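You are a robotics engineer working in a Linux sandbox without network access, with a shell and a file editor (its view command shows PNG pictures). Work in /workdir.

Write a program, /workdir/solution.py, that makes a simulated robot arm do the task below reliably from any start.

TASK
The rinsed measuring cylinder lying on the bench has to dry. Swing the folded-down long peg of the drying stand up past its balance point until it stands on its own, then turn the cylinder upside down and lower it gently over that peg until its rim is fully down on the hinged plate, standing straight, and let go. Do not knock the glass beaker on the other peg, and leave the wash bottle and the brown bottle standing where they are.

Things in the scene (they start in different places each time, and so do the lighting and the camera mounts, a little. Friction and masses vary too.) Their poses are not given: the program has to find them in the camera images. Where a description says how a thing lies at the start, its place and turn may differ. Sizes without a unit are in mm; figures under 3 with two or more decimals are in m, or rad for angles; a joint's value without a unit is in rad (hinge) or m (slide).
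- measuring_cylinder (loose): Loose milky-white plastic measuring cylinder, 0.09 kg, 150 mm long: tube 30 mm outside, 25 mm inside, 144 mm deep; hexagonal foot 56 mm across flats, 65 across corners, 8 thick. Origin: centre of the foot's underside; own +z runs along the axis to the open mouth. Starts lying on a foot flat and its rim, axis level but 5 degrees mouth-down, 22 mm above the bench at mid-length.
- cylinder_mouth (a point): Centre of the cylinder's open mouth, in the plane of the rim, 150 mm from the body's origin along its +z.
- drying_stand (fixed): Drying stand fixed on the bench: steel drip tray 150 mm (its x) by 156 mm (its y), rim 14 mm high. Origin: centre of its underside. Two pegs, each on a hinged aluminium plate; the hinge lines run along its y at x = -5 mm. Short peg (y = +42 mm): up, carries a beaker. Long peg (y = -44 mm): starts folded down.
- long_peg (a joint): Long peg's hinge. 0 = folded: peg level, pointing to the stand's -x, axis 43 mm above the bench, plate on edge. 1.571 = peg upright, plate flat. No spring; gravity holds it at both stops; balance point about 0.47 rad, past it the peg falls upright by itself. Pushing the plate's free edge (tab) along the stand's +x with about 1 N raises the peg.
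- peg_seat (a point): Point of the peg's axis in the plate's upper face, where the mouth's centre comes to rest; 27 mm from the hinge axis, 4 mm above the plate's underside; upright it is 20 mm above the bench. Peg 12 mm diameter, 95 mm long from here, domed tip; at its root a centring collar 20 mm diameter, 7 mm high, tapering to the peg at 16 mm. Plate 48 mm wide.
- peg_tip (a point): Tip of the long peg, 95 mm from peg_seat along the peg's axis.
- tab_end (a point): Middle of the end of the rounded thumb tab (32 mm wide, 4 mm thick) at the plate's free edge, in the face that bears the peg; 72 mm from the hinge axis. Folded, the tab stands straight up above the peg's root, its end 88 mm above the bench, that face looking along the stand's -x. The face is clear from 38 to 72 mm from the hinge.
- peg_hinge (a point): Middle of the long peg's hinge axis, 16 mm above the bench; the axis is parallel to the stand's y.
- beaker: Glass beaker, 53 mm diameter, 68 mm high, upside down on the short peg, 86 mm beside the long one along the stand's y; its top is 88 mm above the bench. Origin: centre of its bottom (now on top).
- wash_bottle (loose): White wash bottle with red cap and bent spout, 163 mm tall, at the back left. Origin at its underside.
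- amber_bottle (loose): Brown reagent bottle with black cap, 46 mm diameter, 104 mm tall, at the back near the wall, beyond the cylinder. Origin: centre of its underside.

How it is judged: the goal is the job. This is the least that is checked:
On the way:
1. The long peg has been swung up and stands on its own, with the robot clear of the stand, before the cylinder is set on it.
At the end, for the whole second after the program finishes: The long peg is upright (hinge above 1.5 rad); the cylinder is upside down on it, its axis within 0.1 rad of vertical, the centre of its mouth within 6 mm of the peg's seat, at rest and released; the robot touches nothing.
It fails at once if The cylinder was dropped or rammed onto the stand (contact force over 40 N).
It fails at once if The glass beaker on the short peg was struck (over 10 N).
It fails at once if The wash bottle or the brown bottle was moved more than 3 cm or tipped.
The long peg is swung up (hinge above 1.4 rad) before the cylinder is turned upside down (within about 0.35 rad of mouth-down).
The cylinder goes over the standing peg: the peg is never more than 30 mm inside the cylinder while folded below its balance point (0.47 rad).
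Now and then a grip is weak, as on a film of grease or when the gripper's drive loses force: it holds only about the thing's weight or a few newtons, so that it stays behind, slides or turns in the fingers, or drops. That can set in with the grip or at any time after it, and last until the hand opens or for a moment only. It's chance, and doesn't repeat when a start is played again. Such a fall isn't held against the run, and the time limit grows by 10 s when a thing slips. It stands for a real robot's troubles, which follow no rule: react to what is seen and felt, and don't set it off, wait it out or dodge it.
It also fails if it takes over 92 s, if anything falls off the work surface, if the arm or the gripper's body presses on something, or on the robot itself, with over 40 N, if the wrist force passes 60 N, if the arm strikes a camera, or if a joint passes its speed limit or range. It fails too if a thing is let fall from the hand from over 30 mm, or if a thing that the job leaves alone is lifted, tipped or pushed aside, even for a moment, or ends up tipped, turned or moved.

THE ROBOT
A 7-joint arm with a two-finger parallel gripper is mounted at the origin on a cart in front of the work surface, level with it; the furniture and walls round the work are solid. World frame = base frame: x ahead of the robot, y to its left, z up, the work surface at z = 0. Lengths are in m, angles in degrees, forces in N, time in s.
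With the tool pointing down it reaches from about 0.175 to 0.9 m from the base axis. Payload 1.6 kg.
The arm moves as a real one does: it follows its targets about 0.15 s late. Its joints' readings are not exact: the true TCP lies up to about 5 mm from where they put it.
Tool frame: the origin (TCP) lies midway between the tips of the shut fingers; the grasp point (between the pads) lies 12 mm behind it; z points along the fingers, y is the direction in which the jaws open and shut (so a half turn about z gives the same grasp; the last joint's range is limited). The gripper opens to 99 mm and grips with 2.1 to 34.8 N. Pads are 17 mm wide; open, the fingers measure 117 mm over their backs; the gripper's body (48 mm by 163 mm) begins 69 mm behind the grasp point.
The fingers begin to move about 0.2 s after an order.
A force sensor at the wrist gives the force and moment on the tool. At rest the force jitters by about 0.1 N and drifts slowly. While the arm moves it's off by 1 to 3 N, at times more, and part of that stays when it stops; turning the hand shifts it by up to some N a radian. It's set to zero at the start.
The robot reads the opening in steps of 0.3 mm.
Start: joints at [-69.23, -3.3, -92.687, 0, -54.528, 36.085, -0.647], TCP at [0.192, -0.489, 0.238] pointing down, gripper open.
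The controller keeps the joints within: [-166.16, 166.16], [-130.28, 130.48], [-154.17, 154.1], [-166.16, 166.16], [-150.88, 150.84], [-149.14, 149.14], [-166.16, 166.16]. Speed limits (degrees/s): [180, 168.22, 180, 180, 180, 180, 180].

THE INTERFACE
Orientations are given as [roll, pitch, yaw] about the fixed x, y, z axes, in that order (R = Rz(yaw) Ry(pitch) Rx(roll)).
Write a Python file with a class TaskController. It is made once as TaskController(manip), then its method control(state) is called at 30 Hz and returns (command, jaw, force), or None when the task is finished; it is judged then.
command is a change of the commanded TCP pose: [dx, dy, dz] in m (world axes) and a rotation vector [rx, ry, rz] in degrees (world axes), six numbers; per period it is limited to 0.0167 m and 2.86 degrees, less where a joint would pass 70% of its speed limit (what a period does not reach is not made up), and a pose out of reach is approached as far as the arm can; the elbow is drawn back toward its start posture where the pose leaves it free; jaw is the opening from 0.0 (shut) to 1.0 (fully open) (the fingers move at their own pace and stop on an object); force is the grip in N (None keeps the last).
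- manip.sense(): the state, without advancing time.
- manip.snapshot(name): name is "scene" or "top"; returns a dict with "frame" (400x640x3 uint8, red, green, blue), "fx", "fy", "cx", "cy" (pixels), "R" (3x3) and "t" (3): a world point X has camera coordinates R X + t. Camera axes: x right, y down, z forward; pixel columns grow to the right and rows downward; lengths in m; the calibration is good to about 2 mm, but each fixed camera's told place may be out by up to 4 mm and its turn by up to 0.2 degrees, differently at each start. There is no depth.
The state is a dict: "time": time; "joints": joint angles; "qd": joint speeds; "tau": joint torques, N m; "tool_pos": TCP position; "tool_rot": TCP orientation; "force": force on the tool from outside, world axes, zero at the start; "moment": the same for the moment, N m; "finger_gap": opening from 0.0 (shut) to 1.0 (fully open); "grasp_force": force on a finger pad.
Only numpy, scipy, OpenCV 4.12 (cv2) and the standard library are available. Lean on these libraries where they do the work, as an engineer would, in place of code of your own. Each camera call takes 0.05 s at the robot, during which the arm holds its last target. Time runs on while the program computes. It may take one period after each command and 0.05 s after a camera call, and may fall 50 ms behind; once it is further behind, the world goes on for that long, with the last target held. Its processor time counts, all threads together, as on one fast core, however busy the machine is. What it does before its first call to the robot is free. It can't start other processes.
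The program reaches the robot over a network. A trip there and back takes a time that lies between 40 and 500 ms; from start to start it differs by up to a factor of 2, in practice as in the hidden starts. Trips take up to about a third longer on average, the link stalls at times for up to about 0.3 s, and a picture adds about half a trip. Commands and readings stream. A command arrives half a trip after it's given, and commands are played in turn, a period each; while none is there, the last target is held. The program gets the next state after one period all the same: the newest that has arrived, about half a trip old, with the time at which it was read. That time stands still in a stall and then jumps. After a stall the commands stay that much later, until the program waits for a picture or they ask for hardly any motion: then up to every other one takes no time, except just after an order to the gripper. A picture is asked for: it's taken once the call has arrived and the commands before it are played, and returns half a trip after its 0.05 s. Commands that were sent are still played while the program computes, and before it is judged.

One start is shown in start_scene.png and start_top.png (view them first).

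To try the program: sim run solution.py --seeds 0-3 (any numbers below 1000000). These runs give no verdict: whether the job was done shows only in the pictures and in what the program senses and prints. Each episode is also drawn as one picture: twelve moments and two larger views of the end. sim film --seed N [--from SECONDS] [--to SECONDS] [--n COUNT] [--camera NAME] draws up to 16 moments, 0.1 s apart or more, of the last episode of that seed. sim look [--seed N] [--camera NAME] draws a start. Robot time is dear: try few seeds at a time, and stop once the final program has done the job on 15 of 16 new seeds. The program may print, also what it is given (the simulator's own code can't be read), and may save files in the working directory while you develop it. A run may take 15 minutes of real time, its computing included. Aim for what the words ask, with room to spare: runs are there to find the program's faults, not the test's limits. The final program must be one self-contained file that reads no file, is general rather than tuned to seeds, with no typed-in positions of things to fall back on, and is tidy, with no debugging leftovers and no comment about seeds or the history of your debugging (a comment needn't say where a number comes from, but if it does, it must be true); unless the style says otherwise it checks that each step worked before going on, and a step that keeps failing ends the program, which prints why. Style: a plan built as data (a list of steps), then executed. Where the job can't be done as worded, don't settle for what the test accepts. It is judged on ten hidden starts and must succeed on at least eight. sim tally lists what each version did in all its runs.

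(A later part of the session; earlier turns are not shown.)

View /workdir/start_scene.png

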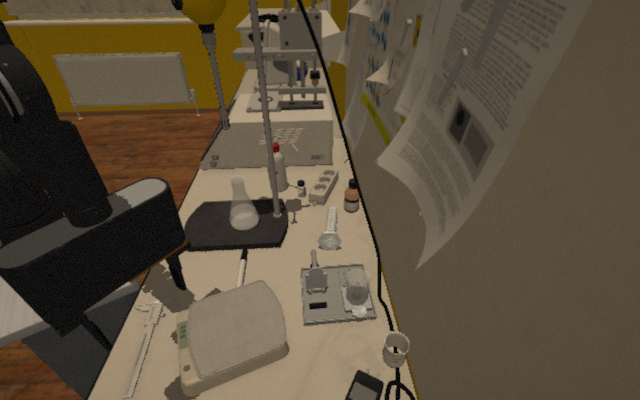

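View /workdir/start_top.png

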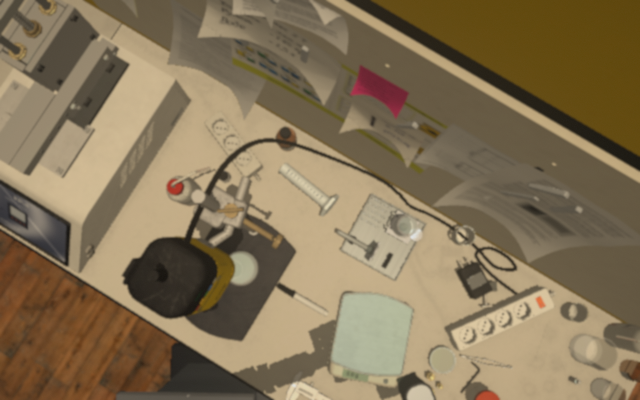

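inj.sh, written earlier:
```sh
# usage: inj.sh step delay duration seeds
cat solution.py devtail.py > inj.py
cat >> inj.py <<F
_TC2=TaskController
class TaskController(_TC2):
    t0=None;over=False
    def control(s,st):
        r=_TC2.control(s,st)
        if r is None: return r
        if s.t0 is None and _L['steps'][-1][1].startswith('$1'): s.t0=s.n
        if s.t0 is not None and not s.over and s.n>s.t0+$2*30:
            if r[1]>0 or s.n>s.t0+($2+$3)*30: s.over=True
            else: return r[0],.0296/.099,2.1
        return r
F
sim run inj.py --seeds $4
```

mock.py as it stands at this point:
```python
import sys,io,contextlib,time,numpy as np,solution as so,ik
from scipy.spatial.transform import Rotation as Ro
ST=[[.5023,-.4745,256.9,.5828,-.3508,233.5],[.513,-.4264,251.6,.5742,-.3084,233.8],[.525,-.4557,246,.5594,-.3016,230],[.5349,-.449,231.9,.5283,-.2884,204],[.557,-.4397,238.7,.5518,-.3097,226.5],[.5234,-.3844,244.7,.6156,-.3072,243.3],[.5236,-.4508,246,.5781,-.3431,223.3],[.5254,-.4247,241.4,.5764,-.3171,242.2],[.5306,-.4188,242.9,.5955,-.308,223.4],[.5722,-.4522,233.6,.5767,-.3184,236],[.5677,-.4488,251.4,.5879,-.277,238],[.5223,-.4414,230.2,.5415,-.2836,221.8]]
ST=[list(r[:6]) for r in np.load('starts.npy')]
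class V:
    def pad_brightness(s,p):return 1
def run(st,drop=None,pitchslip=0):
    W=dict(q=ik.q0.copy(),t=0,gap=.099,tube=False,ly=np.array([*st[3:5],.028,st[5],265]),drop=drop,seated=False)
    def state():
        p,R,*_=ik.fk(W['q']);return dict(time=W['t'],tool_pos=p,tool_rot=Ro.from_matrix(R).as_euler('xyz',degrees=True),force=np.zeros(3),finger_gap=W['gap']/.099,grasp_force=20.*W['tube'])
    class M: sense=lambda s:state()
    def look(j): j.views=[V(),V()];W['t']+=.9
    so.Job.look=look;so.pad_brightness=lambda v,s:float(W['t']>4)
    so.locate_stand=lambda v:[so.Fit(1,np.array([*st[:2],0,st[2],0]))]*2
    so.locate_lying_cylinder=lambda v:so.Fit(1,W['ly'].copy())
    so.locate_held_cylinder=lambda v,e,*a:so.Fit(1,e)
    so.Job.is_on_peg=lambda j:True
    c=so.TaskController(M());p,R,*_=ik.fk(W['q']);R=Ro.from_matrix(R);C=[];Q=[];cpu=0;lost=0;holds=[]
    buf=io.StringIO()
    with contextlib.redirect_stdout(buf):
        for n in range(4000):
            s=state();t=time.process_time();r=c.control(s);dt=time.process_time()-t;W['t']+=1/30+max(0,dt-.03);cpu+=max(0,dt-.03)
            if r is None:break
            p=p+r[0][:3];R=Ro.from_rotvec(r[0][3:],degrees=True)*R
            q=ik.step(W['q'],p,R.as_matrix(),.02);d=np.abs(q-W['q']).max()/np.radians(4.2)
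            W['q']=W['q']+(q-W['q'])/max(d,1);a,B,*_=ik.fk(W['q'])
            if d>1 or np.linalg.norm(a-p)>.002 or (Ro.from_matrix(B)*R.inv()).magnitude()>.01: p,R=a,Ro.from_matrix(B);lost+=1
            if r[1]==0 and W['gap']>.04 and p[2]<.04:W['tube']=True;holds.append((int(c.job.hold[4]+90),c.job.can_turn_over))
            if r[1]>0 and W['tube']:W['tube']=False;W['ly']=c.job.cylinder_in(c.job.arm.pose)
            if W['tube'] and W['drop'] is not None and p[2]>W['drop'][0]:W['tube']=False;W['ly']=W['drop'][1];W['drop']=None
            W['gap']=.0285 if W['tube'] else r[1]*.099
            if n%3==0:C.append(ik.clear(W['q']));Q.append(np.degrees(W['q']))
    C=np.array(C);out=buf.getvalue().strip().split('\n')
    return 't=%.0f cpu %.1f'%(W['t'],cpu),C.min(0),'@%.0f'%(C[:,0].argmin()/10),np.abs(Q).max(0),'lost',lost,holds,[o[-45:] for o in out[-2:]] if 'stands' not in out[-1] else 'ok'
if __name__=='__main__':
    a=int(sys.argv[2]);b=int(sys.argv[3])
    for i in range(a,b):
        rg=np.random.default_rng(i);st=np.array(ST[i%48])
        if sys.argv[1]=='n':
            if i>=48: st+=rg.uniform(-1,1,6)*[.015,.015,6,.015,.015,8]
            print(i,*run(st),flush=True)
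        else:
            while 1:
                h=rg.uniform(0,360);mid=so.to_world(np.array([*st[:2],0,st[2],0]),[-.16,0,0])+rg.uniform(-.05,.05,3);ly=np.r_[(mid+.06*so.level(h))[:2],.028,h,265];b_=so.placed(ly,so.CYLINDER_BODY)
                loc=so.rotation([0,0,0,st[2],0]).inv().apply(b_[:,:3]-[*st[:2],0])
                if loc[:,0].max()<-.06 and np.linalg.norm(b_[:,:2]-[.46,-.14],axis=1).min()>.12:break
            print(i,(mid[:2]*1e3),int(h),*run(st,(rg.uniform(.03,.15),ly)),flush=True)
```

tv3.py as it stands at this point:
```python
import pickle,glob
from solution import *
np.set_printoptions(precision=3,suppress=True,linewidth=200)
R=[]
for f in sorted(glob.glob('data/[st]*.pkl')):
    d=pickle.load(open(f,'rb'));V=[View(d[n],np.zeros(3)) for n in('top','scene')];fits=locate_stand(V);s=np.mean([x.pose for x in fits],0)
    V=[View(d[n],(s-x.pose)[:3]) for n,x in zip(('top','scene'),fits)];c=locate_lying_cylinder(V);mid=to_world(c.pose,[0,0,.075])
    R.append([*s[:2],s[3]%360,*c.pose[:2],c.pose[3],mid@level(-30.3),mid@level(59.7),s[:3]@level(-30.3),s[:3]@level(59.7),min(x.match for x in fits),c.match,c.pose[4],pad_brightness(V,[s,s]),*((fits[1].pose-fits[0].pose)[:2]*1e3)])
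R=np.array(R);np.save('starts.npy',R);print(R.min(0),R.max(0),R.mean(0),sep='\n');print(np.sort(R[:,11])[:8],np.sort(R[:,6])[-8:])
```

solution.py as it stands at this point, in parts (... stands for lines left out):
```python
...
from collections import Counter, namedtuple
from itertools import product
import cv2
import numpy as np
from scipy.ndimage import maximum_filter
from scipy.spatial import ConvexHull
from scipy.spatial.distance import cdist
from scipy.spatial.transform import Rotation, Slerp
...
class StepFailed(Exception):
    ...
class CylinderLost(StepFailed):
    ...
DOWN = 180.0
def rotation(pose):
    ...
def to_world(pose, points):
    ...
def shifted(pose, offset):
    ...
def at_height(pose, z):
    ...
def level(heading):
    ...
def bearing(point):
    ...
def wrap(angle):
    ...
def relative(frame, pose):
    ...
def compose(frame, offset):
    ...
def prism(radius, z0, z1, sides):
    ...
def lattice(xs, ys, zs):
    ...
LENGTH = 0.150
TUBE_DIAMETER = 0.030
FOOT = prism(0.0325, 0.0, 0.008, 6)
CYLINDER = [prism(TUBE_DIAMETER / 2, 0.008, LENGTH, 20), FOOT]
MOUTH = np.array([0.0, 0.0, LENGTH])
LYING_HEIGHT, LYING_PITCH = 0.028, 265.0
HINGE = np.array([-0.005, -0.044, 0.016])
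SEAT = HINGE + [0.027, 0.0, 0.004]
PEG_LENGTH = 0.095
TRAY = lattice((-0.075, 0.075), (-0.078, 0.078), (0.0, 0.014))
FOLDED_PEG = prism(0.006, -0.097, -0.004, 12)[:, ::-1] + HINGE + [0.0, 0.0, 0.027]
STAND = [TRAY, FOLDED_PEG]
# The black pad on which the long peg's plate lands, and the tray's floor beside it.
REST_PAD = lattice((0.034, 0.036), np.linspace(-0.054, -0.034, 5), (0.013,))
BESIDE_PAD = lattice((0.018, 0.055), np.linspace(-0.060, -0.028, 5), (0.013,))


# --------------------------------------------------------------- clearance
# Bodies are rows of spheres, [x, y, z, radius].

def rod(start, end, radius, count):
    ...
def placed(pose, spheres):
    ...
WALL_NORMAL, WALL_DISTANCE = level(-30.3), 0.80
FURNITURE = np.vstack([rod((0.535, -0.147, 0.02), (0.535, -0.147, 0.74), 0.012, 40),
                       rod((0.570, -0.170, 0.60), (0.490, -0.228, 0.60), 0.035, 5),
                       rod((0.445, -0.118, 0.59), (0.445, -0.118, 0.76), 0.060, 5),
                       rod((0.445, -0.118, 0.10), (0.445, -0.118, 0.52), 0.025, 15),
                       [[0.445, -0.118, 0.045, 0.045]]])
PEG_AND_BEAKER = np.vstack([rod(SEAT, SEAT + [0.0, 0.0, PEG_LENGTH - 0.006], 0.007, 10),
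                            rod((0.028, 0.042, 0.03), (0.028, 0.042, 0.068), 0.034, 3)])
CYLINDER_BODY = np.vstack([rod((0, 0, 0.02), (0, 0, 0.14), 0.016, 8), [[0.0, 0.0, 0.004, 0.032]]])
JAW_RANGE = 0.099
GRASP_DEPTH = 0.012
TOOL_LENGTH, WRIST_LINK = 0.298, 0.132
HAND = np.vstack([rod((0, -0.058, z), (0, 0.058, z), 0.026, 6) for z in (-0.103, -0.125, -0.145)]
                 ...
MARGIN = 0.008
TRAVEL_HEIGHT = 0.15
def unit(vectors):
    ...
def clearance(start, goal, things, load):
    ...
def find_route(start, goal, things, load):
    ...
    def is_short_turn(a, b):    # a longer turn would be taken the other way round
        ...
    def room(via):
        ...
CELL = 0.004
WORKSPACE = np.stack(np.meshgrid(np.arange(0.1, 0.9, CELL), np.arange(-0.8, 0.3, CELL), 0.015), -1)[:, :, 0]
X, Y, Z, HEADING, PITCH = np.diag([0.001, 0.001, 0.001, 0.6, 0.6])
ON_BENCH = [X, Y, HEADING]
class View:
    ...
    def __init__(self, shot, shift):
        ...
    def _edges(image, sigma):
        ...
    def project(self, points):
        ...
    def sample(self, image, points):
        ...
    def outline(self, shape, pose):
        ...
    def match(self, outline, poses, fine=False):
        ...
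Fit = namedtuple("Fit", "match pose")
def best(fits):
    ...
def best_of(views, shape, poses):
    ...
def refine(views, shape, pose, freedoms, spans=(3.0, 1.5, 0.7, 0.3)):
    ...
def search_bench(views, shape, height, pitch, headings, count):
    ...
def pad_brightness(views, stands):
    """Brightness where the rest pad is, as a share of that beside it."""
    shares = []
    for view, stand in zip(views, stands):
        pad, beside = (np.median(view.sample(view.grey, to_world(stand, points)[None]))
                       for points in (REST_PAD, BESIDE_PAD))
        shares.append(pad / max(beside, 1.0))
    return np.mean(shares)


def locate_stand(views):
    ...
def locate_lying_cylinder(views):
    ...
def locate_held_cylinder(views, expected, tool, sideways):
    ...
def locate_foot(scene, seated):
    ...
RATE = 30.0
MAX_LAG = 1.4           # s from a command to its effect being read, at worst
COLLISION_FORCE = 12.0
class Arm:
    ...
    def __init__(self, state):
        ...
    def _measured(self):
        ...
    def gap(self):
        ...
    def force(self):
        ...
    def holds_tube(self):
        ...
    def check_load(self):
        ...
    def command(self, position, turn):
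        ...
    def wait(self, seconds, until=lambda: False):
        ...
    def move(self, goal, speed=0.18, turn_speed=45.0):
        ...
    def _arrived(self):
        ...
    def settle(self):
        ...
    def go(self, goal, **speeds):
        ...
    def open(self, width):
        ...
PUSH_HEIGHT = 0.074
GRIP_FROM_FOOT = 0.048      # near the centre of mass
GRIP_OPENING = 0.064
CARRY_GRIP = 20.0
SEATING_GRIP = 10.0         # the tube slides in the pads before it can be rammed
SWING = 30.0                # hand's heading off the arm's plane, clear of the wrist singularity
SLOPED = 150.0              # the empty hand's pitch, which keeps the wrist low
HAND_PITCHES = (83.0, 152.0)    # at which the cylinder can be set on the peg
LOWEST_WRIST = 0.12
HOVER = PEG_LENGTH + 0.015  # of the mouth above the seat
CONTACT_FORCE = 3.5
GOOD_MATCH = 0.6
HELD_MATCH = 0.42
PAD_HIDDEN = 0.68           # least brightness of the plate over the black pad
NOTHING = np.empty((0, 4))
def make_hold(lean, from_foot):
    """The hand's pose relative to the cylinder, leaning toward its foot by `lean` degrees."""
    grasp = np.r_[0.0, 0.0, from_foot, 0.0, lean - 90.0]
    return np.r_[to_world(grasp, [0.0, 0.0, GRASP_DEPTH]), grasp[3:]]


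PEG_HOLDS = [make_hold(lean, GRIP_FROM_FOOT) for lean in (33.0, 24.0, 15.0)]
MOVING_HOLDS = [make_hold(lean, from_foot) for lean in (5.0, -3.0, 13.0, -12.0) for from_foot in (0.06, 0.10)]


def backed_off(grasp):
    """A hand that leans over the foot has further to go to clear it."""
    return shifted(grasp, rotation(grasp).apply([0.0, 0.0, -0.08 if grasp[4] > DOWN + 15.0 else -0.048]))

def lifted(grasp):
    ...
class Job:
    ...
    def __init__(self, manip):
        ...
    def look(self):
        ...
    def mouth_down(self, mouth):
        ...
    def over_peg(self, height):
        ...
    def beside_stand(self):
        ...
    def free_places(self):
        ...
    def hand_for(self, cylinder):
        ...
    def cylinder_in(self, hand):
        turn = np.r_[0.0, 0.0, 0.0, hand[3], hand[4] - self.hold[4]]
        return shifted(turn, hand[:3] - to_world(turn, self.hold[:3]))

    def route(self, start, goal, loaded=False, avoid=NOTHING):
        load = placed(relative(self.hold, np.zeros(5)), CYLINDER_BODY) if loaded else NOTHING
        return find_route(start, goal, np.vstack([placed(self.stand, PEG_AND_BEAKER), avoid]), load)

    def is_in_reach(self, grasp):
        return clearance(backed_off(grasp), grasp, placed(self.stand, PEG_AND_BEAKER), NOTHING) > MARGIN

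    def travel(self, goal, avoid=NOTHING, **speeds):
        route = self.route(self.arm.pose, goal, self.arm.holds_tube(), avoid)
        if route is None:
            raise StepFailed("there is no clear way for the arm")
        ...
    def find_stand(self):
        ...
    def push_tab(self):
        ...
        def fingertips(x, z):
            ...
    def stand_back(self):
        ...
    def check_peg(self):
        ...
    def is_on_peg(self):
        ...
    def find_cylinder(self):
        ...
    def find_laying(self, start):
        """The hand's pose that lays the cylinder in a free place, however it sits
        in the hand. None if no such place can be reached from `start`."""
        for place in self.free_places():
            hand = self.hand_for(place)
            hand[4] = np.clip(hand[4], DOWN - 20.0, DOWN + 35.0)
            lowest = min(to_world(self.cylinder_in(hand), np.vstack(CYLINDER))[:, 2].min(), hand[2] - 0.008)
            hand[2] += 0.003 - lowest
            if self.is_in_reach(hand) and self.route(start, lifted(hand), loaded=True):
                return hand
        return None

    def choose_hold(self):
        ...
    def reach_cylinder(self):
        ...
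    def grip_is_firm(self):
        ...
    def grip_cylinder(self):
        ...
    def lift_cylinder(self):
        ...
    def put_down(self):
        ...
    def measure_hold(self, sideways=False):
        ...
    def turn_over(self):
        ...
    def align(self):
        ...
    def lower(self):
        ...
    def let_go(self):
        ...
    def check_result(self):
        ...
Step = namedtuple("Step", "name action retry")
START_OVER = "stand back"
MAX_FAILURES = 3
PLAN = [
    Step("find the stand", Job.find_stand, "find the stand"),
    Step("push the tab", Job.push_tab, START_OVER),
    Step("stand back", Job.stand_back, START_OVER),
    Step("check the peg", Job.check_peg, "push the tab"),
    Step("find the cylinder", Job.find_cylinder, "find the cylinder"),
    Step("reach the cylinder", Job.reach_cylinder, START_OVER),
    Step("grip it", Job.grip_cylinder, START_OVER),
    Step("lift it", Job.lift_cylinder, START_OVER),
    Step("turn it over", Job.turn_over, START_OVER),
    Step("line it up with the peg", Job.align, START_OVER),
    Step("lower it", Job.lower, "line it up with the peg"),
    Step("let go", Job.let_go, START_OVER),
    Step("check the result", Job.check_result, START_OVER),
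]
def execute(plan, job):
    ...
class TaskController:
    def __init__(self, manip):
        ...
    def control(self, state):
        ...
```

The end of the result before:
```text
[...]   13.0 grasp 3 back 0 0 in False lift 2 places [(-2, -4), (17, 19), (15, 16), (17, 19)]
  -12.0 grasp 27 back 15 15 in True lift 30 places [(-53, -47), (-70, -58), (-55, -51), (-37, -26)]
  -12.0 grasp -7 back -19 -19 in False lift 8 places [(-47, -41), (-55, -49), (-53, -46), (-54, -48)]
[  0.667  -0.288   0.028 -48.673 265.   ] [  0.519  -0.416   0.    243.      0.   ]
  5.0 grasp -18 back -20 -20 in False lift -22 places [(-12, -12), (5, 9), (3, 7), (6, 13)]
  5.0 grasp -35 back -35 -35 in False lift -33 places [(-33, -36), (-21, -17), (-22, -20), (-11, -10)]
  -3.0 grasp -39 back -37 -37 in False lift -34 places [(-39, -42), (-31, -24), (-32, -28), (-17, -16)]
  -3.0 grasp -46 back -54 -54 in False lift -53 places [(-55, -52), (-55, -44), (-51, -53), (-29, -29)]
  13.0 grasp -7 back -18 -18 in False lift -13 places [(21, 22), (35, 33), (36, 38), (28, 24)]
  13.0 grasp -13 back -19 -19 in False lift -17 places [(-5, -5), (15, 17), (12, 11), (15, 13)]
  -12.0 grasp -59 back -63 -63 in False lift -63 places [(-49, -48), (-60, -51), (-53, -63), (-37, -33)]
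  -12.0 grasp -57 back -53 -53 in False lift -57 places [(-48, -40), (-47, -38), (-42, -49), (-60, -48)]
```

```bash
cd /workdir; python3 - <<'E'
s=open('solution.py').read()
def rep(a,b):
    global s
    assert s.count(a)==1,a
    s=s.replace(a,b)
rep('''        for place in self.free_places():
            hand = self.hand_for(place)
            hand[4] = np.clip(hand[4], DOWN - 20.0, DOWN + 35.0)
''','''        for foot_first, place in product((0.0, 10.0, 20.0), self.free_places()):
            hand = self.hand_for(place)
            hand[4] = np.clip(hand[4], DOWN - 10.0, DOWN + 35.0) + foot_first
''')
rep("self.is_in_reach(hand) and self.route(start, lifted(hand), loaded=True)","self.is_in_reach(hand, 2 * MARGIN) and self.route(start, lifted(hand), loaded=True)")
rep('''    def is_in_reach(self, grasp):
        return clearance(backed_off(grasp), grasp, placed(self.stand, PEG_AND_BEAKER), NOTHING) > MARGIN''','''    def is_in_reach(self, grasp, margin=MARGIN):
        return clearance(backed_off(grasp), grasp, placed(self.stand, PEG_AND_BEAKER), NOTHING) > margin''')
rep("for lean in (5.0, -3.0, 13.0, -12.0) for from_foot in (0.06, 0.10)]","for lean in (5.0, -4.0, 13.0, 24.0, -13.0) for from_foot in (0.06, 0.09)]")
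open('solution.py','w').write(s)
E
export OMP_NUM_THREADS=1; for k in 0 1 2 3; do python3 mock.py d $((k*16)) $((k*16+16)) > o$k.txt 2>&1 & done; wait; cat o[0-3].txt | grep -c ok$; cat o[0-3].txt | grep -E "False|Giving|iving" | cut -c1-170
sh inj.sh turn 3.3 60 3 & wait; sh inj.sh turn 1.6 0.5 6
```

```text
46
2 [ 569. -278.] 94 t=62 cpu 0.1 [ 3. 25. 42. 71.] @21 [ 80.  35. 134.  78.  55.  45. 121.] lost 0 [(33, True), (5, False), (33, True)] ok
3 [ 607. -293.] 30 t=61 cpu 0.1 [13. 23. 66. 71.] @25 [ 78.  27. 134.  78.  55.  36. 125.] lost 0 [(33, True), (5, False), (33, True)] ok
4 [ 641. -256.] 339 t=28 cpu 0.0 [59. 47. 83. 71.] @14 [ 69.  24. 122.  73.  55.  36. 102.] lost 0 [(33, True)] ['is no room to grip the cylinder where it lies', "iving u
5 [ 622. -239.] 289 t=24 cpu 0.0 [ 60. -12.  27.  71.] @2 [ 69.  34. 124.  29.  55.  38.  72.] lost 0 [(33, True)] ['is no room to grip the cylinder where it lies', "ivin
8 [ 651. -294.] 117 t=28 cpu 0.0 [49. 15. 46. 71.] @14 [ 69.  28. 127.  72.  55.  36. 103.] lost 0 [(33, True)] ['is no room to grip the cylinder where it lies', "iving u
9 [ 646. -314.] 313 t=28 cpu 0.0 [60. 21. 57. 71.] @14 [ 69.  29. 118.  73.  55.  36. 101.] lost 0 [(33, True)] ['is no room to grip the cylinder where it lies', "iving u
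11 [ 625. -309.] 46 t=59 cpu 0.1 [ 20. -10.  30.  71.] @21 [ 80.  37. 136.  78.  55.  43. 113.] lost 0 [(33, True), (5, False), (33, True)] ok
12 [ 622. -307.] 90 t=63 cpu 0.2 [ 10. -23.  17.  71.] @26 [ 81.  40. 138.  77.  55.  48. 119.] lost 0 [(33, True), (5, False), (33, True)] ok
13 [ 628. -243.] 311 t=24 cpu 0.0 [60. 52. 84. 71.] @12 [ 69.  23. 123.  32.  55.  36.  84.] lost 0 [(33, True)] ['is no room to grip the cylinder where it lies', "iving 
17 [ 600. -228.] 30 t=28 cpu 1.1 [54. -8. 23. 71.] @14 [ 69.  35. 132.  71.  55.  40. 103.] lost 0 [(33, True)] ['is no room to grip the cylinder where it lies', "iving u
18 [ 649. -354.] 143 t=31 cpu 1.0 [ 70. 114. 108.  76.] @14 [ 69.  17. 129.  90.  55.  36. 118.] lost 11 [(24, True)] ['is no room to grip the cylinder where it lies', "i
19 [ 628. -369.] 151 t=25 cpu 1.1 [108. -11.  13.  71.] @12 [ 69.  37. 116.  28.  55.  42.  67.] lost 0 [(33, True)] ['is no room to grip the cylinder where it lies', "iv
24 [ 592. -277.] 118 t=69 cpu 0.2 [ 9. 11. 54. 71.] @32 [ 79.  32. 137.  78.  55.  40. 166.] lost 12 [(33, True), (-4, False), (33, True)] ok
25 [ 501. -266.] 0 t=53 cpu 0.0 [22. 25. 48. 71.] @18 [ 83.  34. 134.  78.  55.  48. 113.] lost 0 [(33, True), (5, False), (33, True)] ok
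27 [ 600. -388.] 251 t=59 cpu 0.0 [ 29. -19.   9.  71.] @23 [ 80.  33. 133.  78.  55.  36. 113.] lost 0 [(33, True), (5, False), (33, True)] ok
28 [ 658. -293.] 306 t=24 cpu 0.0 [ 57.  73. 104.  71.] @12 [ 69.  19. 117.  32.  55.  36.  90.] lost 0 [(33, True)] ['is no room to grip the cylinder where it lies', "iv
29 [ 635. -313.] 18 t=56 cpu 0.0 [ 15. -17.  10.  71.] @17 [ 80.  38. 134.  94.  55.  45. 128.] lost 0 [(33, True), (5, False), (24, True)] ok
30 [ 643. -350.] 84 t=28 cpu 0.0 [57. 62. 90. 71.] @14 [ 69.  22. 123.  73.  55.  36. 102.] lost 0 [(33, True)] ['is no room to grip the cylinder where it lies', "iving u
32 [ 576. -348.] 57 t=60 cpu 0.0 [36. 17. 37. 71.] @20 [ 80.  37. 131.  79.  55.  49. 113.] lost 0 [(33, True), (5, False), (33, True)] ok
34 [ 687. -357.] 1 t=29 cpu 0.2 [74. 88. 78. 71.] @11 [ 69.  12. 121.  73.  55.  36. 101.] lost 0 [(33, True)] ['is no room to grip the cylinder where it lies', "iving up
35 [ 540. -303.] 34 t=64 cpu 0.1 [11. 53. 79. 71.] @28 [ 81.  26. 136.  78.  55.  36. 135.] lost 0 [(33, True), (5, False), (33, True)] ok
37 [ 634. -384.] 253 t=27 cpu 0.0 [ 63.  64. 103.  71.] @14 [ 69.  23. 123.  73.  55.  36. 102.] lost 0 [(33, True)] ['is no room to grip the cylinder where it lies', "iv
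41 [ 639. -391.] 343 t=29 cpu 1.5 [ 81.  89. 104.  71.] @14 [ 69.  19. 122.  73.  55.  36. 102.] lost 0 [(33, True)] ['is no room to grip the cylinder where it lies', "iv
42 [ 616. -295.] 33 t=56 cpu 0.0 [13. 22. 47. 71.] @24 [ 81.  35. 133.  78.  55.  47. 113.] lost 0 [(33, True), (5, False), (33, True)] ok
44 [ 567. -339.] 44 t=62 cpu 0.1 [34. 34. 57. 71.] @18 [ 80.  27. 133.  78.  55.  36. 133.] lost 0 [(33, True), (5, False), (33, True)] ok
46 [ 525. -275.] 23 t=58 cpu 0.2 [18. 16. 64. 71.] @16 [ 79.  27. 136.  78.  55.  36. 113.] lost 0 [(33, True), (5, False), (33, True)] ok
49 [ 573. -286.] 130 t=67 cpu 0.1 [ 7. 30. 64. 71.] @22 [ 81.  28. 137.  78.  55.  36. 158.] lost 0 [(33, True), (5, False), (33, True)] ok
51 [ 614. -348.] 339 t=64 cpu 0.1 [24. 17. 44. 71.] @22 [ 78.  35. 134.  78.  55.  36. 123.] lost 0 [(33, True), (5, False), (33, True)] ok
53 [ 613. -257.] 4 t=60 cpu 0.6 [  2. -12.  27.  71.] @20 [ 80.  34. 140.  77.  55.  38. 113.] lost 0 [(33, True), (-4, False), (33, True)] ok
54 [ 584. -288.] 31 t=59 cpu 0.0 [ 4. 18. 44. 71.] @20 [ 80.  34. 134.  78.  55.  45. 113.] lost 0 [(33, True), (5, False), (33, True)] ok
55 [ 639. -313.] 299 t=27 cpu 0.0 [56. 23. 56. 71.] @14 [ 69.  31. 127.  72.  55.  37. 103.] lost 0 [(33, True)] ['is no room to grip the cylinder where it lies', "iving 
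57 [ 664. -290.] 246 t=28 cpu 0.0 [60. 21. 57. 71.] @14 [ 69.  29. 118.  73.  55.  36. 101.] lost 0 [(33, True)] ['is no room to grip the cylinder where it lies', "iving 
58 [ 656. -323.] 111 t=27 cpu 0.0 [40. 27. 68. 71.] @14 [ 69.  28. 122.  73.  55.  36. 102.] lost 0 [(33, True)] ['is no room to grip the cylinder where it lies', "iving 
59 [ 657. -357.] 211 t=24 cpu 0.0 [ 57.  74. 105.  71.] @12 [ 69.  20. 121.  32.  55.  36.  84.] lost 0 [(33, True)] ['is no room to grip the cylinder where it lies', "iv
61 [ 619. -257.] 134 t=28 cpu 0.0 [49. 52. 84. 71.] @14 [ 69.  23. 129.  72.  55.  36. 103.] lost 0 [(33, True)] ['is no room to grip the cylinder where it lies', "iving 
seed 3: ran (40.3 s, 0.6 s of it while the program computed)
  peaks (forces smoothed over 0.04 s; joint_speed as a share of its limit): {'wrist_N': 1.89, 'joint_speed': 0.51}
  printed:
    8.5 lying m=0.91 [  0.559   -0.3022   0.028  229.98   265.    ] pad 0.96
    20.0 held m=0.56 [ -1.1   1.2 -29.9   0.   35.7] mouth [ 12.2 121.4  38.3] pitch 215.7 F [-1.2  0.5 -1.5]
    24.6 held m=0.67 [-2.1  0.5  0.1  0.   4. ] mouth [-12.3   3.  110.5] pitch 184.0 F [-0.4 -0.3 -2.1]
    27.2 held m=0.67 [-0.6  0.1  0.7  0.  -0.2] mouth [ -0.1   0.  110.7] pitch 179.8 F [-0.8  1.  -2.8]
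    35.8 foot m=0.62 [-0.3  0.2 -2.8  2.6  0. ] F [-0.5 -0.  -0.6]
    38.5 foot m=0.84 [-0.3  0.2 -2.9  2.5  0. ] F [-0.2  0.1 -0.7]
    The cylinder stands on the peg.
    data/r_5247_4561.pkl find@0 push@0 stand@7 check@8 find@8 reach@9 grip@14 lift@14 turn@16 line@20 lower@27 let@36 check@38
seed 3 drawn, picture: /workdir/pics/film_82_3.png
1 run
seed 6: ran (64.85 s, 1.11 s of it while the program computed)
  peaks (forces smoothed over 0.04 s; joint_speed as a share of its limit): {'wrist_N': 9.82, 'joint_speed': 0.55}
  printed:
    8.7 lying m=0.87 [  0.5777  -0.343    0.028  223.14   265.    ] pad 1.02
    20.1 s: 'turn it over' failed: the cylinder slipped out of the fingers
    23.1 lying m=0.85 [  0.6244  -0.2848   0.028   10.26   265.    ] pad 1.03
    28.9 s: 'turn it over' failed: the cylinder has to be laid down and gripped anew
    37.3 lying m=0.87 [  0.5517  -0.3557   0.028  255.18   265.    ] pad 1.03
    47.9 held m=0.80 [-2.1  3.7  0.6  0.  -0.6] mouth [100.5 123.   40.6] pitch 179.4 F [-1.3 -0.5 -2.4]
    52.0 held m=0.67 [ 0.4 -0.1 -1.5  0.   0.7] mouth [ -1.3   0.3 108.5] pitch 180.7 F [-0.8 -0.3 -2.4]
    60.5 foot m=0.72 [ 0.3 -0.2 -0.3  1.3  0. ] F [-2.  -0.2  7.1]
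    63.0 foot m=0.85 [-0.   0.  -0.3  1.4  0. ] F [-0.9 -0.5 -1.4]
    The cylinder stands on the peg.
    data/r_5234_4508.pkl find@0 push@0 stand@7 check@8 find@8 reach@9 grip@14 lift@15 turn@16 stand@20 check@22 find@23 reach@23 grip@27 lift@28 turn@29 stand@29 check@37 find@37 reach@37 grip@42 lift@43 turn@44 line@48 lower@52 let@60 check@63
seed 6 drawn, picture: /workdir/pics/film_83_6.png
1 run
```

View /workdir/pics/film_83_6.png

```bash
cd /workdir; sed -n '/^# -* arm/,$p' solution.py
```

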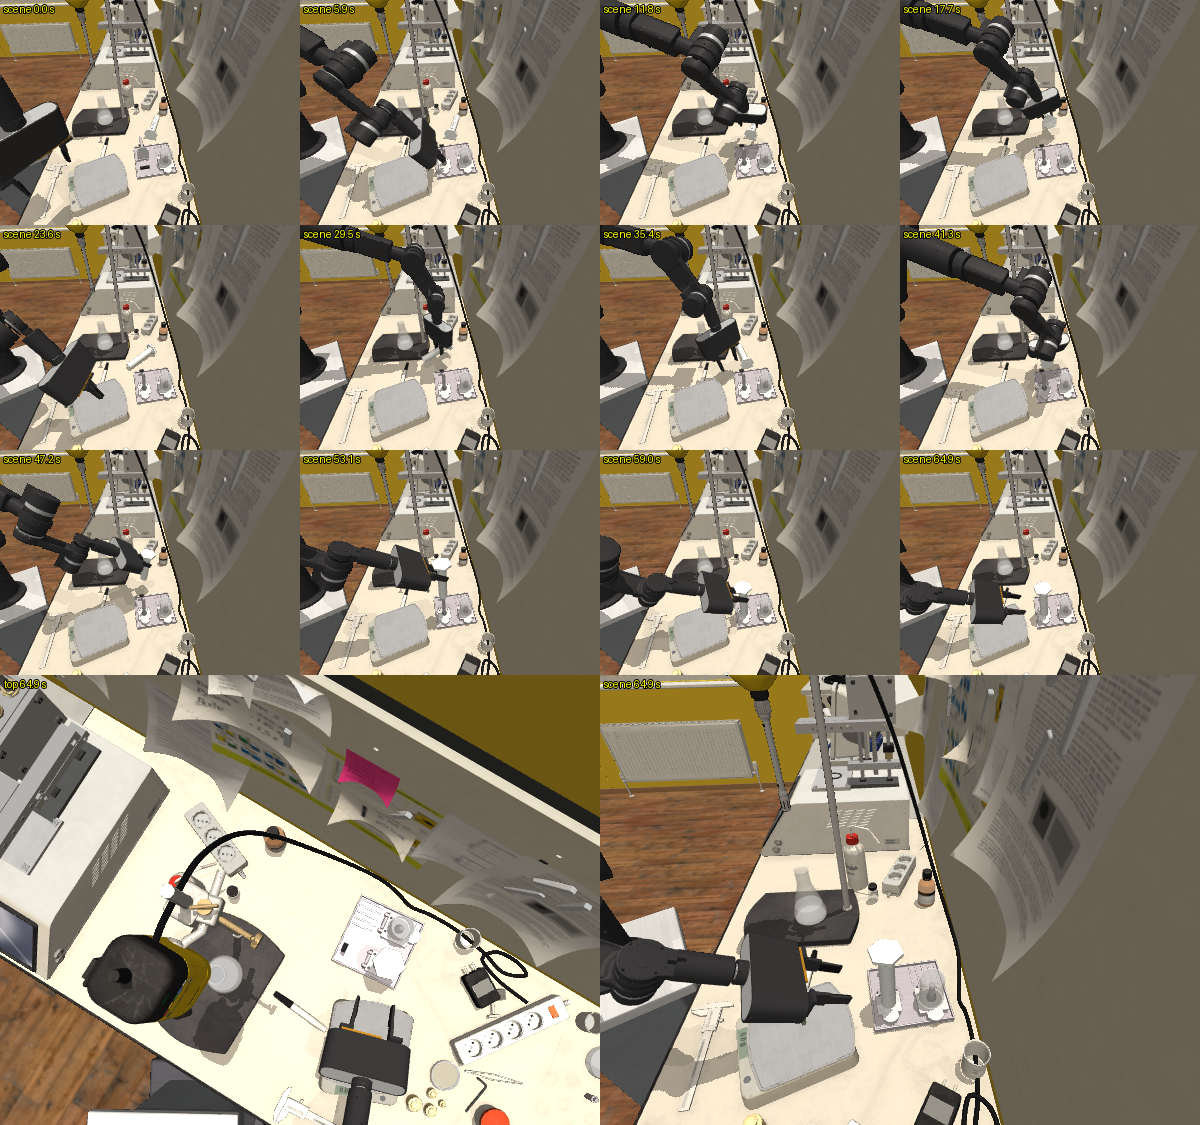

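```text
# --------------------------------------------------------------------- arm

RATE = 30.0
MAX_LAG = 1.4           # s from a command to its effect being read, at worst
COLLISION_FORCE = 12.0


class Arm:
    """Motions as generators that yield one command per period."""

    def __init__(self, state):
        self.state = state
        self.pose = np.r_[state["tool_pos"], wrap(state["tool_rot"][2] - 180.0), DOWN]
        self.position, self.turn = self._measured()
        self.opening, self.grip = JAW_RANGE, 10.0
        self.carrying = False

    def _measured(self):
        return (np.array(self.state["tool_pos"]),
                Rotation.from_euler("xyz", self.state["tool_rot"], degrees=True))

    @property
    def gap(self):
        return self.state["finger_gap"] * JAW_RANGE

    @property
    def force(self):
        return np.array(self.state["force"])

    def holds_tube(self):
        return self.opening == 0.0 and abs(self.gap - TUBE_DIAMETER) < 0.006

    def check_load(self):
        if self.carrying and self.gap < TUBE_DIAMETER - 0.008:
            self.carrying = False
            raise CylinderLost("the cylinder slipped out of the fingers")

    def command(self, position, turn):
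        change = np.r_[position - self.position, (turn * self.turn.inv()).as_rotvec(degrees=True)]
        self.position, self.turn = position, turn
        return change

    def wait(self, seconds, until=lambda: False):
        """Hold still; returns whether `until` came true."""
        for _ in range(round(seconds * RATE)):
            yield np.zeros(6)
            self.check_load()
            if until():
                return True
        return False

    def move(self, goal, speed=0.18, turn_speed=45.0):
        """Ease along a straight line to `goal`, at the given mean speeds. On a
        collision, return to where the move began."""
        start, felt = self.position, self.force
        turns = Rotation.concatenate([self.turn, rotation(goal)])
        seconds = max(np.linalg.norm(goal[:3] - start) / speed, 0.35,
                      np.degrees((turns[1] * turns[0].inv()).magnitude()) / turn_speed)
        shares = (1 - np.cos(np.linspace(0, np.pi, int(seconds * RATE) + 2))) / 2
        path = list(zip(start + shares[:, None] * (goal[:3] - start), Slerp([0, 1], turns)(shares)))
        for i, target in enumerate(path[1:]):
            yield self.command(*target)
            if np.linalg.norm(self.force - felt) > COLLISION_FORCE:
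                for earlier in path[i::-1]:
                    yield self.command(*earlier)
                raise StepFailed("the hand ran into something")
        self.pose = goal
        self.check_load()

    def _arrived(self):
        position, turn = self._measured()
        return (np.linalg.norm(position - self.position) < 0.001
                and (turn * self.turn.inv()).magnitude() < 0.007)

    def settle(self):
        """Wait until the hand is at its goal, making up any motion the controller cut."""
        for _ in range(3):
            if (yield from self.wait(MAX_LAG, self._arrived)):
                return
            self.position, self.turn = self._measured()
            yield from self.move(self.pose, 0.08, 25.0)
        raise StepFailed("the arm cannot reach its goal")

    def go(self, goal, **speeds):
        yield from self.move(goal, **speeds)
        yield from self.settle()

    def open(self, width):
        self.opening, self.carrying = width, False
        if not (yield from self.wait(MAX_LAG + 1.0, lambda: self.gap > width - 0.002)):
            raise StepFailed("the fingers do not open")


# --------------------------------------------------------------------- job

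PUSH_HEIGHT = 0.074
GRIP_FROM_FOOT = 0.048      # near the centre of mass
GRIP_OPENING = 0.064
CARRY_GRIP = 20.0
SEATING_GRIP = 10.0         # the tube slides in the pads before it can be rammed
SWING = 30.0                # hand's heading off the arm's plane, clear of the wrist singularity
SLOPED = 150.0              # the empty hand's pitch, which keeps the wrist low
HAND_PITCHES = (83.0, 152.0)    # at which the cylinder can be set on the peg
LOWEST_WRIST = 0.12
HOVER = PEG_LENGTH + 0.015  # of the mouth above the seat
CONTACT_FORCE = 3.5
GOOD_MATCH = 0.6
HELD_MATCH = 0.42
PAD_HIDDEN = 0.68           # least brightness of the plate over the black pad
NOTHING = np.empty((0, 4))


def make_hold(lean, from_foot):
    """The hand's pose relative to the cylinder, leaning toward its foot by `lean` degrees."""
    grasp = np.r_[0.0, 0.0, from_foot, 0.0, lean - 90.0]
    return np.r_[to_world(grasp, [0.0, 0.0, GRASP_DEPTH]), grasp[3:]]


PEG_HOLDS = [make_hold(lean, GRIP_FROM_FOOT) for lean in (33.0, 24.0, 15.0)]
MOVING_HOLDS = [make_hold(lean, from_foot) for lean in (5.0, -4.0, 13.0, 24.0, -13.0) for from_foot in (0.06, 0.09)]


def backed_off(grasp):
    """A hand that leans over the foot has further to go to clear it."""
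    return shifted(grasp, rotation(grasp).apply([0.0, 0.0, -0.08 if grasp[4] > DOWN + 15.0 else -0.048]))


def lifted(grasp):
    """An upright hand stays low, to pass under the homogeniser."""
    return shifted(grasp, [0.0, 0.0, 0.055 if grasp[4] > DOWN + 15.0 else 0.038] - 0.015 * level(bearing(grasp)))


class Job:
    """The steps' actions, and what is known about the scene so far."""

    def __init__(self, manip):
        self.manip = manip
        self.arm = Arm(manip.sense())
        self.shifts = np.zeros((2, 3))  # make both cameras agree on the stand
        self.views = None
        self.stand = self.seat = None
        self.lying = None               # the cylinder's pose when last seen on the bench
        self.first_place = None         # where it lay at first
        self.hold = None                # the hand's pose relative to the cylinder
        self.can_turn_over = False      # whether that hold will do for the peg
        self.done = False

    def look(self):
        self.views = [View(self.manip.snapshot(name), shift)
                      for name, shift in zip(("top", "scene"), self.shifts)]

    def mouth_down(self, mouth):
        """The cylinder's pose upside down with its mouth at a given point."""
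        return np.r_[mouth + MOUTH, bearing(mouth) + SWING, DOWN]

    def over_peg(self, height):
        return self.mouth_down(self.seat + [0.0, 0.0, height])

    def beside_stand(self):
        """Mouth down, low over the bare bench that the folded peg pointed to."""
        return self.mouth_down(to_world(self.stand, [-0.128, 0.0, 0.06]))

    def free_places(self):
        """Where the cylinder can be laid down the right way round for a good grip."""
        places = [self.first_place]
        for turn, foot in ((10.0, [-0.098, -0.01]), (-20.0, [-0.104, -0.045]), (-45.0, [-0.112, -0.075])):
            places.append(np.r_[to_world(self.stand, [*foot, LYING_HEIGHT]), wrap(self.stand[3]) + turn, LYING_PITCH])
        return [place for place in places if any(self.is_in_reach(compose(place, hold)) for hold in PEG_HOLDS)]

    def hand_for(self, cylinder):
        return compose(cylinder, self.hold)

    def cylinder_in(self, hand):
        turn = np.r_[0.0, 0.0, 0.0, hand[3], hand[4] - self.hold[4]]
        return shifted(turn, hand[:3] - to_world(turn, self.hold[:3]))

    def route(self, start, goal, loaded=False, avoid=NOTHING):
        load = placed(relative(self.hold, np.zeros(5)), CYLINDER_BODY) if loaded else NOTHING
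        return find_route(start, goal, np.vstack([placed(self.stand, PEG_AND_BEAKER), avoid]), load)

    def is_in_reach(self, grasp, margin=MARGIN):
        return clearance(backed_off(grasp), grasp, placed(self.stand, PEG_AND_BEAKER), NOTHING) > margin

    def travel(self, goal, avoid=NOTHING, **speeds):
        route = self.route(self.arm.pose, goal, self.arm.holds_tube(), avoid)
        if route is None:
            raise StepFailed("there is no clear way for the arm")
        for waypoint in route:
            yield from self.arm.move(waypoint, **speeds)
        yield from self.arm.settle()

    # The peg

    def find_stand(self):
        yield from self.arm.wait(0.1)
        self.look()
        fits = locate_stand(self.views)
        pad = pad_brightness(self.views, [fit.pose for fit in fits])
        if min(fit.match for fit in fits) < GOOD_MATCH or pad > PAD_HIDDEN:
            raise StepFailed("the drying stand is not seen by both cameras")
        self.stand = np.mean([fit.pose for fit in fits], axis=0)
        self.shifts = np.array([(self.stand - fit.pose)[:3] for fit in fits])
        self.seat = to_world(self.stand, SEAT)

    def push_tab(self):
        """Sweep the shut fingertips along the stand's x, between the peg and the tab's end."""
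        def fingertips(x, z):
            return np.r_[to_world(self.stand, [x, HINGE[1], z]), bearing(self.seat) + SWING / 2, SLOPED]

        self.arm.opening = 0.0
        yield from self.travel(fingertips(-0.04, TRAVEL_HEIGHT))
        yield from self.arm.move(fingertips(-0.04, PUSH_HEIGHT), speed=0.1)
        yield from self.arm.move(fingertips(0.056, PUSH_HEIGHT), speed=0.045)
        yield from self.arm.move(fingertips(0.056, TRAVEL_HEIGHT), speed=0.1)

    def stand_back(self):
        """Empty the hand and take it out of the cameras' way."""
        arm = self.arm
        if arm.holds_tube():
            yield from self.put_down()
        if arm.gap > 0.01:
            yield from self.let_go()
        elif arm.pose[2] < 0.05:
            yield from arm.move(at_height(arm.pose, 0.06), speed=0.1)
        ahead = bearing(self.seat) - 14.0
        lookout = 0.88 * np.linalg.norm(self.seat[:2]) * level(ahead)
        yield from self.travel(np.r_[lookout[:2], TRAVEL_HEIGHT, ahead + SWING / 2, SLOPED])

    def check_peg(self):
        """The plate hides its black pad only when it lies flat."""
        yield from self.arm.wait(0.1)
        self.look()
        if pad_brightness(self.views, [self.stand] * 2) < PAD_HIDDEN:
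            raise StepFailed("the long peg is not standing")

    # Picking up

    def is_on_peg(self):
        seated = self.over_peg(0.0)
        fit = locate_foot(self.views[1], seated)
        return fit.match > HELD_MATCH and np.linalg.norm((fit.pose - seated)[:3]) < 0.010

    def find_cylinder(self):
        yield from self.arm.wait(0.1)
        self.look()
        fit = locate_lying_cylinder(self.views)
        if fit.match > GOOD_MATCH:
            self.lying = fit.pose
            ahead = bearing(self.lying)
            self.lying[3] = ahead + np.clip(wrap(self.lying[3] - ahead), -162.0, 162.0)     # last joint's range
            if self.first_place is None:
                self.first_place = self.lying
        elif self.lying is not None and self.is_on_peg():
            self.done = True
        else:
            raise StepFailed(f"the cylinder is not seen on the bench (match {fit.match:.2f})")

    def find_laying(self, start):
        """The hand's pose that lays the cylinder in a free place, however it sits
        in the hand. None if no such place can be reached from `start`."""
        for foot_first, place in product((0.0, 10.0, 20.0), self.free_places()):
            hand = self.hand_for(place)
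            hand[4] = np.clip(hand[4], DOWN - 10.0, DOWN + 35.0) + foot_first
            lowest = min(to_world(self.cylinder_in(hand), np.vstack(CYLINDER))[:, 2].min(), hand[2] - 0.008)
            hand[2] += 0.003 - lowest
            if self.is_in_reach(hand, 2 * MARGIN) and self.route(start, lifted(hand), loaded=True):
                return hand
        return None

    def choose_hold(self):
        """Lean the hand toward the foot as far as there is room for. If no hold
        will do for the peg, take one with which to lay the cylinder in a free place."""
        for rank, hold in enumerate(PEG_HOLDS + MOVING_HOLDS):
            self.hold, self.can_turn_over = hold, rank < len(PEG_HOLDS)
            grasp = self.hand_for(self.lying)
            if not (self.is_in_reach(grasp)
                    and self.route(self.arm.pose, backed_off(grasp), avoid=placed(self.lying, CYLINDER_BODY))):
                continue
            if self.can_turn_over:
                way_on = self.route(lifted(grasp), self.hand_for(self.beside_stand()), loaded=True)
            else:
                way_on = self.find_laying(lifted(grasp))
            if way_on is not None:
                return
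        raise StepFailed("there is no room to grip the cylinder where it lies")

    def reach_cylinder(self):
        self.choose_hold()
        grasp = self.hand_for(self.lying)
        self.arm.opening = GRIP_OPENING
        yield from self.travel(backed_off(grasp), avoid=placed(self.lying, CYLINDER_BODY))
        yield from self.arm.go(grasp, speed=0.055)

    def grip_is_firm(self):
        return self.arm.holds_tube() and self.arm.state["grasp_force"] > 0.6 * CARRY_GRIP

    def grip_cylinder(self):
        arm = self.arm
        arm.opening, arm.grip = 0.0, CARRY_GRIP
        yield from arm.wait(MAX_LAG + 0.6, self.grip_is_firm)
        yield from arm.wait(0.2)
        if not self.grip_is_firm():
            felt = f"gap {1000 * arm.gap:.0f} mm, {arm.state['grasp_force']:.1f} N"
            yield from arm.open(GRIP_OPENING)
            raise StepFailed(f"no firm grip on the tube ({felt})")
        arm.carrying = True

    def lift_cylinder(self):
        arm, grasp = self.arm, self.arm.pose
        yield from arm.go(shifted(grasp, [0.0, 0.0, 0.02]), speed=0.04)
        if not self.grip_is_firm():
            arm.carrying = False
            yield from arm.go(shifted(grasp, [0.0, 0.0, 0.002]), speed=0.04)
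            yield from arm.open(GRIP_OPENING)
            raise StepFailed("the grip went weak on lifting")
        yield from arm.move(lifted(grasp), speed=0.08)

    def put_down(self):
        hand = self.find_laying(self.arm.pose)
        if hand is None:
            raise StepFailed("there is no place to lay the cylinder down")
        yield from self.travel(lifted(hand))
        yield from self.arm.go(hand, speed=0.04)

    # Setting it on the peg

    def measure_hold(self, sideways=False):
        """Look at the held cylinder, update the hold and return the cylinder's pose."""
        hand = self.arm.pose
        self.look()
        fit = locate_held_cylinder(self.views, self.cylinder_in(hand), hand, sideways)
        if fit.match < HELD_MATCH:
            raise StepFailed(f"the held cylinder cannot be made out (match {fit.match:.2f})")
        self.hold = relative(fit.pose, hand)
        return fit.pose

    def turn_over(self):
        if not self.can_turn_over:
            raise StepFailed("the cylinder has to be laid down and gripped anew")
        yield from self.travel(self.hand_for(self.beside_stand()), turn_speed=35.0)
        self.measure_hold(sideways=True)

    def align(self):
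        """Bring the mouth over the peg's tip, and correct until the cameras agree."""
        arm = self.arm
        for _ in range(5):
            goal = self.hand_for(self.over_peg(HOVER))
            seated_wrist = to_world(self.hand_for(self.over_peg(0.0)), [0.0, 0.0, -TOOL_LENGTH])
            if not HAND_PITCHES[0] <= goal[4] <= HAND_PITCHES[1] or seated_wrist[2] < LOWEST_WRIST:
                raise StepFailed("the cylinder has turned too far in the fingers")
            if np.linalg.norm((to_world(self.cylinder_in(arm.pose), MOUTH) - self.seat)[:2]) > 0.012:
                high = goal[2] + 0.025
                yield from self.travel(at_height(arm.pose, high), speed=0.12)
                yield from self.travel(at_height(goal, high), speed=0.12, turn_speed=25.0)
            yield from arm.go(goal, speed=0.06, turn_speed=25.0)
            cylinder = self.measure_hold()
            error = to_world(cylinder, MOUTH) - self.seat - [0.0, 0.0, HOVER]
            if np.linalg.norm(error[:2]) < 0.003 and abs(error[2]) < 0.006 and abs(cylinder[4] - DOWN) < 2.0:
                return
        raise StepFailed("the cylinder does not stay in line with the peg")

    def lower(self):
        """Lower until the rim is felt on the plate, and see that it is there."""
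        arm = self.arm
        arm.grip = SEATING_GRIP
        hover = self.hand_for(self.over_peg(HOVER))
        yield from arm.go(hover, speed=0.03, turn_speed=10.0)
        yield from arm.wait(0.2)
        free, height = arm.force, HOVER
        while height > -0.005 and arm.force[2] - free[2] < CONTACT_FORCE:
            speed = 0.02 if height > PEG_LENGTH - 0.02 else 0.035 if height > 0.022 else 0.008
            height -= speed / RATE
            arm.pose = shifted(arm.pose, [0.0, 0.0, -speed / RATE])
            yield arm.command(arm.pose[:3], arm.turn)
            arm.check_load()
        yield from arm.wait(0.5)
        yield from arm.move(at_height(arm.pose, arm.state["tool_pos"][2] - 0.0005))     # stop pressing
        self.look()
        if not self.is_on_peg():
            arm.grip = CARRY_GRIP
            yield from arm.go(shifted(hover, [0.0, 0.0, 0.04]), speed=0.07)
            self.measure_hold()
            raise StepFailed("the cylinder did not go down to the plate")

    def let_go(self):
        """Open and draw back; a hand under the upturned cylinder's foot leaves level."""
        arm = self.arm
        yield from arm.open(GRIP_OPENING)
        if arm.pose[2] > 0.08:
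            yield from arm.go(shifted(arm.pose, -0.09 * level(arm.pose[3])), speed=0.08)
        else:
            yield from arm.move(backed_off(arm.pose), speed=0.08)

    def check_result(self):
        yield from self.arm.wait(0.1)
        self.look()
        if not self.is_on_peg():
            raise StepFailed("the cylinder is not standing on the peg")
        self.done = True


# -------------------------------------------------------------------- plan

# When a step fails the plan resumes at `retry`; a lost cylinder is always sought afresh.
Step = namedtuple("Step", "name action retry")
START_OVER = "stand back"
MAX_FAILURES = 3

PLAN = [
    Step("find the stand", Job.find_stand, "find the stand"),
    Step("push the tab", Job.push_tab, START_OVER),
    Step("stand back", Job.stand_back, START_OVER),
    Step("check the peg", Job.check_peg, "push the tab"),
    Step("find the cylinder", Job.find_cylinder, "find the cylinder"),
    Step("reach the cylinder", Job.reach_cylinder, START_OVER),
    Step("grip it", Job.grip_cylinder, START_OVER),
    Step("lift it", Job.lift_cylinder, START_OVER),
    Step("turn it over", Job.turn_over, START_OVER),
    Step("line it up with the peg", Job.align, START_OVER),
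    Step("lower it", Job.lower, "line it up with the peg"),
    Step("let go", Job.let_go, START_OVER),
    Step("check the result", Job.check_result, START_OVER),
]


def execute(plan, job):
    names, failures, index = [step.name for step in plan], Counter(), 0
    while not job.done:
        step = plan[index]
        try:
            yield from step.action(job)
            index += 1
        except StepFailed as failure:
            failures[step.name] += 1
            print(f"{job.arm.state['time']:.1f} s: '{step.name}' failed: {failure}")
            if failures[step.name] >= MAX_FAILURES:
                print(f"Giving up: '{step.name}' keeps failing.")
                return
            index = names.index(START_OVER if isinstance(failure, CylinderLost) else step.retry)
    print("The cylinder stands on the peg.")


class TaskController:
    def __init__(self, manip):
        self.job = Job(manip)
        self.commands = execute(PLAN, self.job)

    def control(self, state):
        arm = self.job.arm
        arm.state = state
        command = next(self.commands, None)
        return None if command is None else (command, arm.opening / JAW_RANGE, arm.grip)
```

```bash
cd /workdir; python3 - <<'E'
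s=open('solution.py').read()
def rep(a,b):
    global s
    assert s.count(a)==1,a
    s=s.replace(a,b)
def cut(a,b,new):
    global s
    i=s.index(a);j=s.index(b,i);s=s[:i]+new+s[j:]
rep('''        if arm.gap > 0.01:
            yield from self.let_go()
        elif arm.pose[2] < 0.05:
            yield from arm.move(at_height(arm.pose, 0.06), speed=0.1)
''','''        if arm.opening == 0.0 and arm.gap > 0.01:
            yield from arm.open(GRIP_OPENING)
        if arm.pose[2] < 0.045:
            yield from arm.move(backed_off(arm.pose), speed=0.08)
''')
cut("    def let_go","    def check_result",'''    def let_go(self):
        """Open and draw back level, under the cylinder's foot."""
        arm = self.arm
        yield from arm.open(GRIP_OPENING)
        yield from arm.go(shifted(arm.pose, -0.09 * level(arm.pose[3])), speed=0.08)

''')
cut("        free, height = arm.force, HOVER","        yield from arm.move(at_height(arm.pose, arm.state",'''        free, height = arm.force[2], HOVER
        while height > -0.005:
            speed = 0.02 if height > PEG_LENGTH - 0.02 else 0.035 if height > 0.022 else 0.008
            height -= speed / RATE
            arm.pose = shifted(arm.pose, [0.0, 0.0, -speed / RATE])
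            yield arm.command(arm.pose[:3], arm.turn)
            arm.check_load()
            if arm.force[2] - free > CONTACT_FORCE:
                # A real contact grows as the arm catches up; an error of the sensor does not.
                yield from arm.wait(0.4)
                if arm.force[2] - free > 1.5 * CONTACT_FORCE:
                    break
                free = max(free, arm.force[2] - CONTACT_FORCE / 2)
        yield from arm.wait(0.3)
''')
rep('''    def turn_over(self):
        if not self.can_turn_over:
            raise StepFailed("the cylinder has to be laid down and gripped anew")
''','''    def check_hold(self):
        yield from self.arm.wait(0.1)
        if not self.can_turn_over:
            raise StepFailed("it has to be laid down in a free place and gripped anew")

    def turn_over(self):
''')
rep('''    Step("turn it over"''','''    Step("check that the hold suits the peg", Job.check_hold, START_OVER),
    Step("turn it over"''')
rep("turn_speed=35.0","turn_speed=33.0")
rep("REST_PAD = lattice((0.034, 0.036), np.linspace(-0.054, -0.034, 5), (0.013,))","REST_PAD = lattice((0.0355,), np.linspace(-0.058, -0.030, 11), (0.013,))")
rep('''    """Brightness where the rest pad is, as a share of that beside it."""''','''    """Brightness where the rest pad is, as a share of that beside it. A shadow
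    may darken part of that place, but only the pad darkens all of it."""''')
rep('''        pad, beside = (np.median(view.sample(view.grey, to_world(stand, points)[None]))
                       for points in (REST_PAD, BESIDE_PAD))
        shares.append(pad / max(beside, 1.0))''','''        pad, beside = (view.sample(view.grey, to_world(stand, points)[None]) for points in (REST_PAD, BESIDE_PAD))
        shares.append(np.percentile(pad, 80) / max(np.median(beside), 1.0))''')
rep('''    def is_on_peg(self):''','''    def is_on_peg(self, least_match=GOOD_MATCH):''')
rep("return fit.match > HELD_MATCH and np.linalg","return fit.match > least_match and np.linalg")
rep('''        if not self.is_on_peg():
            arm.grip''','''        if not self.is_on_peg(HELD_MATCH):
            arm.grip''')
cut("        fit = locate_lying_cylinder(self.views)\n","    def find_laying",'''        if self.lying is not None and self.is_on_peg():
            self.done = True
            return
        fit = locate_lying_cylinder(self.views)
        if fit.match < GOOD_MATCH:
            raise StepFailed(f"the cylinder is not seen on the bench (match {fit.match:.2f})")
        ahead = bearing(fit.pose)
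        heading = ahead + np.clip(wrap(fit.pose[3] - ahead), -WRIST_RANGE, WRIST_RANGE)
        self.lying = np.r_[fit.pose[:3], heading, fit.pose[4]]
        if self.first_place is None:
            self.first_place = self.lying

''')
rep("LOWEST_WRIST = 0.12\n","LOWEST_WRIST = 0.12\nWRIST_RANGE = 162.0         # of the hand's heading, either side of the arm's plane\n")
open('solution.py','w').write(s)
s=open('mock.py').read()
rep("so.Job.is_on_peg=lambda j:True","so.Job.is_on_peg=lambda j,*a:bool(a) or W['seated']")
rep("            if r[1]>0 and W['tube']:","            if r[1]>0 and W['tube']:W['seated']=p[2]>.08;")
open('mock.py','w').write(s)
E
export OMP_NUM_THREADS=1; python3 tv3.py; cat > fp.py <<'E'
import pickle,glob
from solution import *
np.set_printoptions(precision=2,suppress=True,linewidth=200)
def onpeg(v,s):
    seat=to_world(s,SEAT);p=np.r_[seat+MOUTH,bearing(seat)+30,180];f=locate_foot(v,p);return round(float(f.match),2),round(1e3*np.linalg.norm((f.pose-p)[:3]))
R=np.load('starts.npy');o=[]
for f,r in zip(sorted(glob.glob('data/[st]*.pkl')),R):
    d=pickle.load(open(f,'rb'));o.append(onpeg(View(d['scene'],np.r_[-r[14:16]/2e3,0]),np.r_[r[:2],0,r[2],0]))
print('false on-peg',sorted(o)[::-1][:10],[x for x in o if x[1]<12])
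for f in glob.glob('data/r_*'):
    d=pickle.load(open(f,'rb'));V=lambda i:[View(d['shots'][i+k][1],d['shifts'][k]) for k in(0,1)]
    print(f,'pad up %.2f'%pad_brightness(V(2),[d['stand']]*2),'phantom %.2f'%locate_lying_cylinder(V(-2)).match)
E
python3 fp.py; for k in 0 1 2 3; do python3 mock.py d $((k*8)) $((k*8+8)) > o$k.txt 2>&1 & done; wait; cat o[0-3].txt | grep -c ok$;  cat o[0-3].txt | grep -v ok$ | grep -v "no room"
```

```text
[  0.489  -0.494 227.7     0.439  -0.373 193.5     0.595  -0.024   0.646  -0.17    0.796   0.744 265.      0.186  -6.    -11.9  ]
[  0.572  -0.385 264.9     0.615  -0.275 249.06    0.693   0.132   0.727  -0.068   0.95    0.945 265.      0.457   7.3    12.2  ]
[  0.528  -0.45  245.047   0.55   -0.313 226.718   0.649   0.078   0.683  -0.122   0.888   0.899 265.      0.262   0.55    1.971]
[0.744 0.779 0.855 0.863 0.868 0.87  0.871 0.872] [0.667 0.674 0.683 0.684 0.688 0.69  0.692 0.693]
false on-peg [(0.46, 16), (0.44, 20), (0.42, 51), (0.42, 43), (0.41, 33), (0.41, 23), (0.41, 18), (0.4, 38), (0.4, 37), (0.39, 35)] [(0.3, 8)]
data/r_5247_4561.pkl pad up 1.10 phantom 0.43
data/r_5569_4397.pkl pad up 1.07 phantom 0.42
data/r_5234_4508.pkl pad up 1.08 phantom 0.42
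22
```

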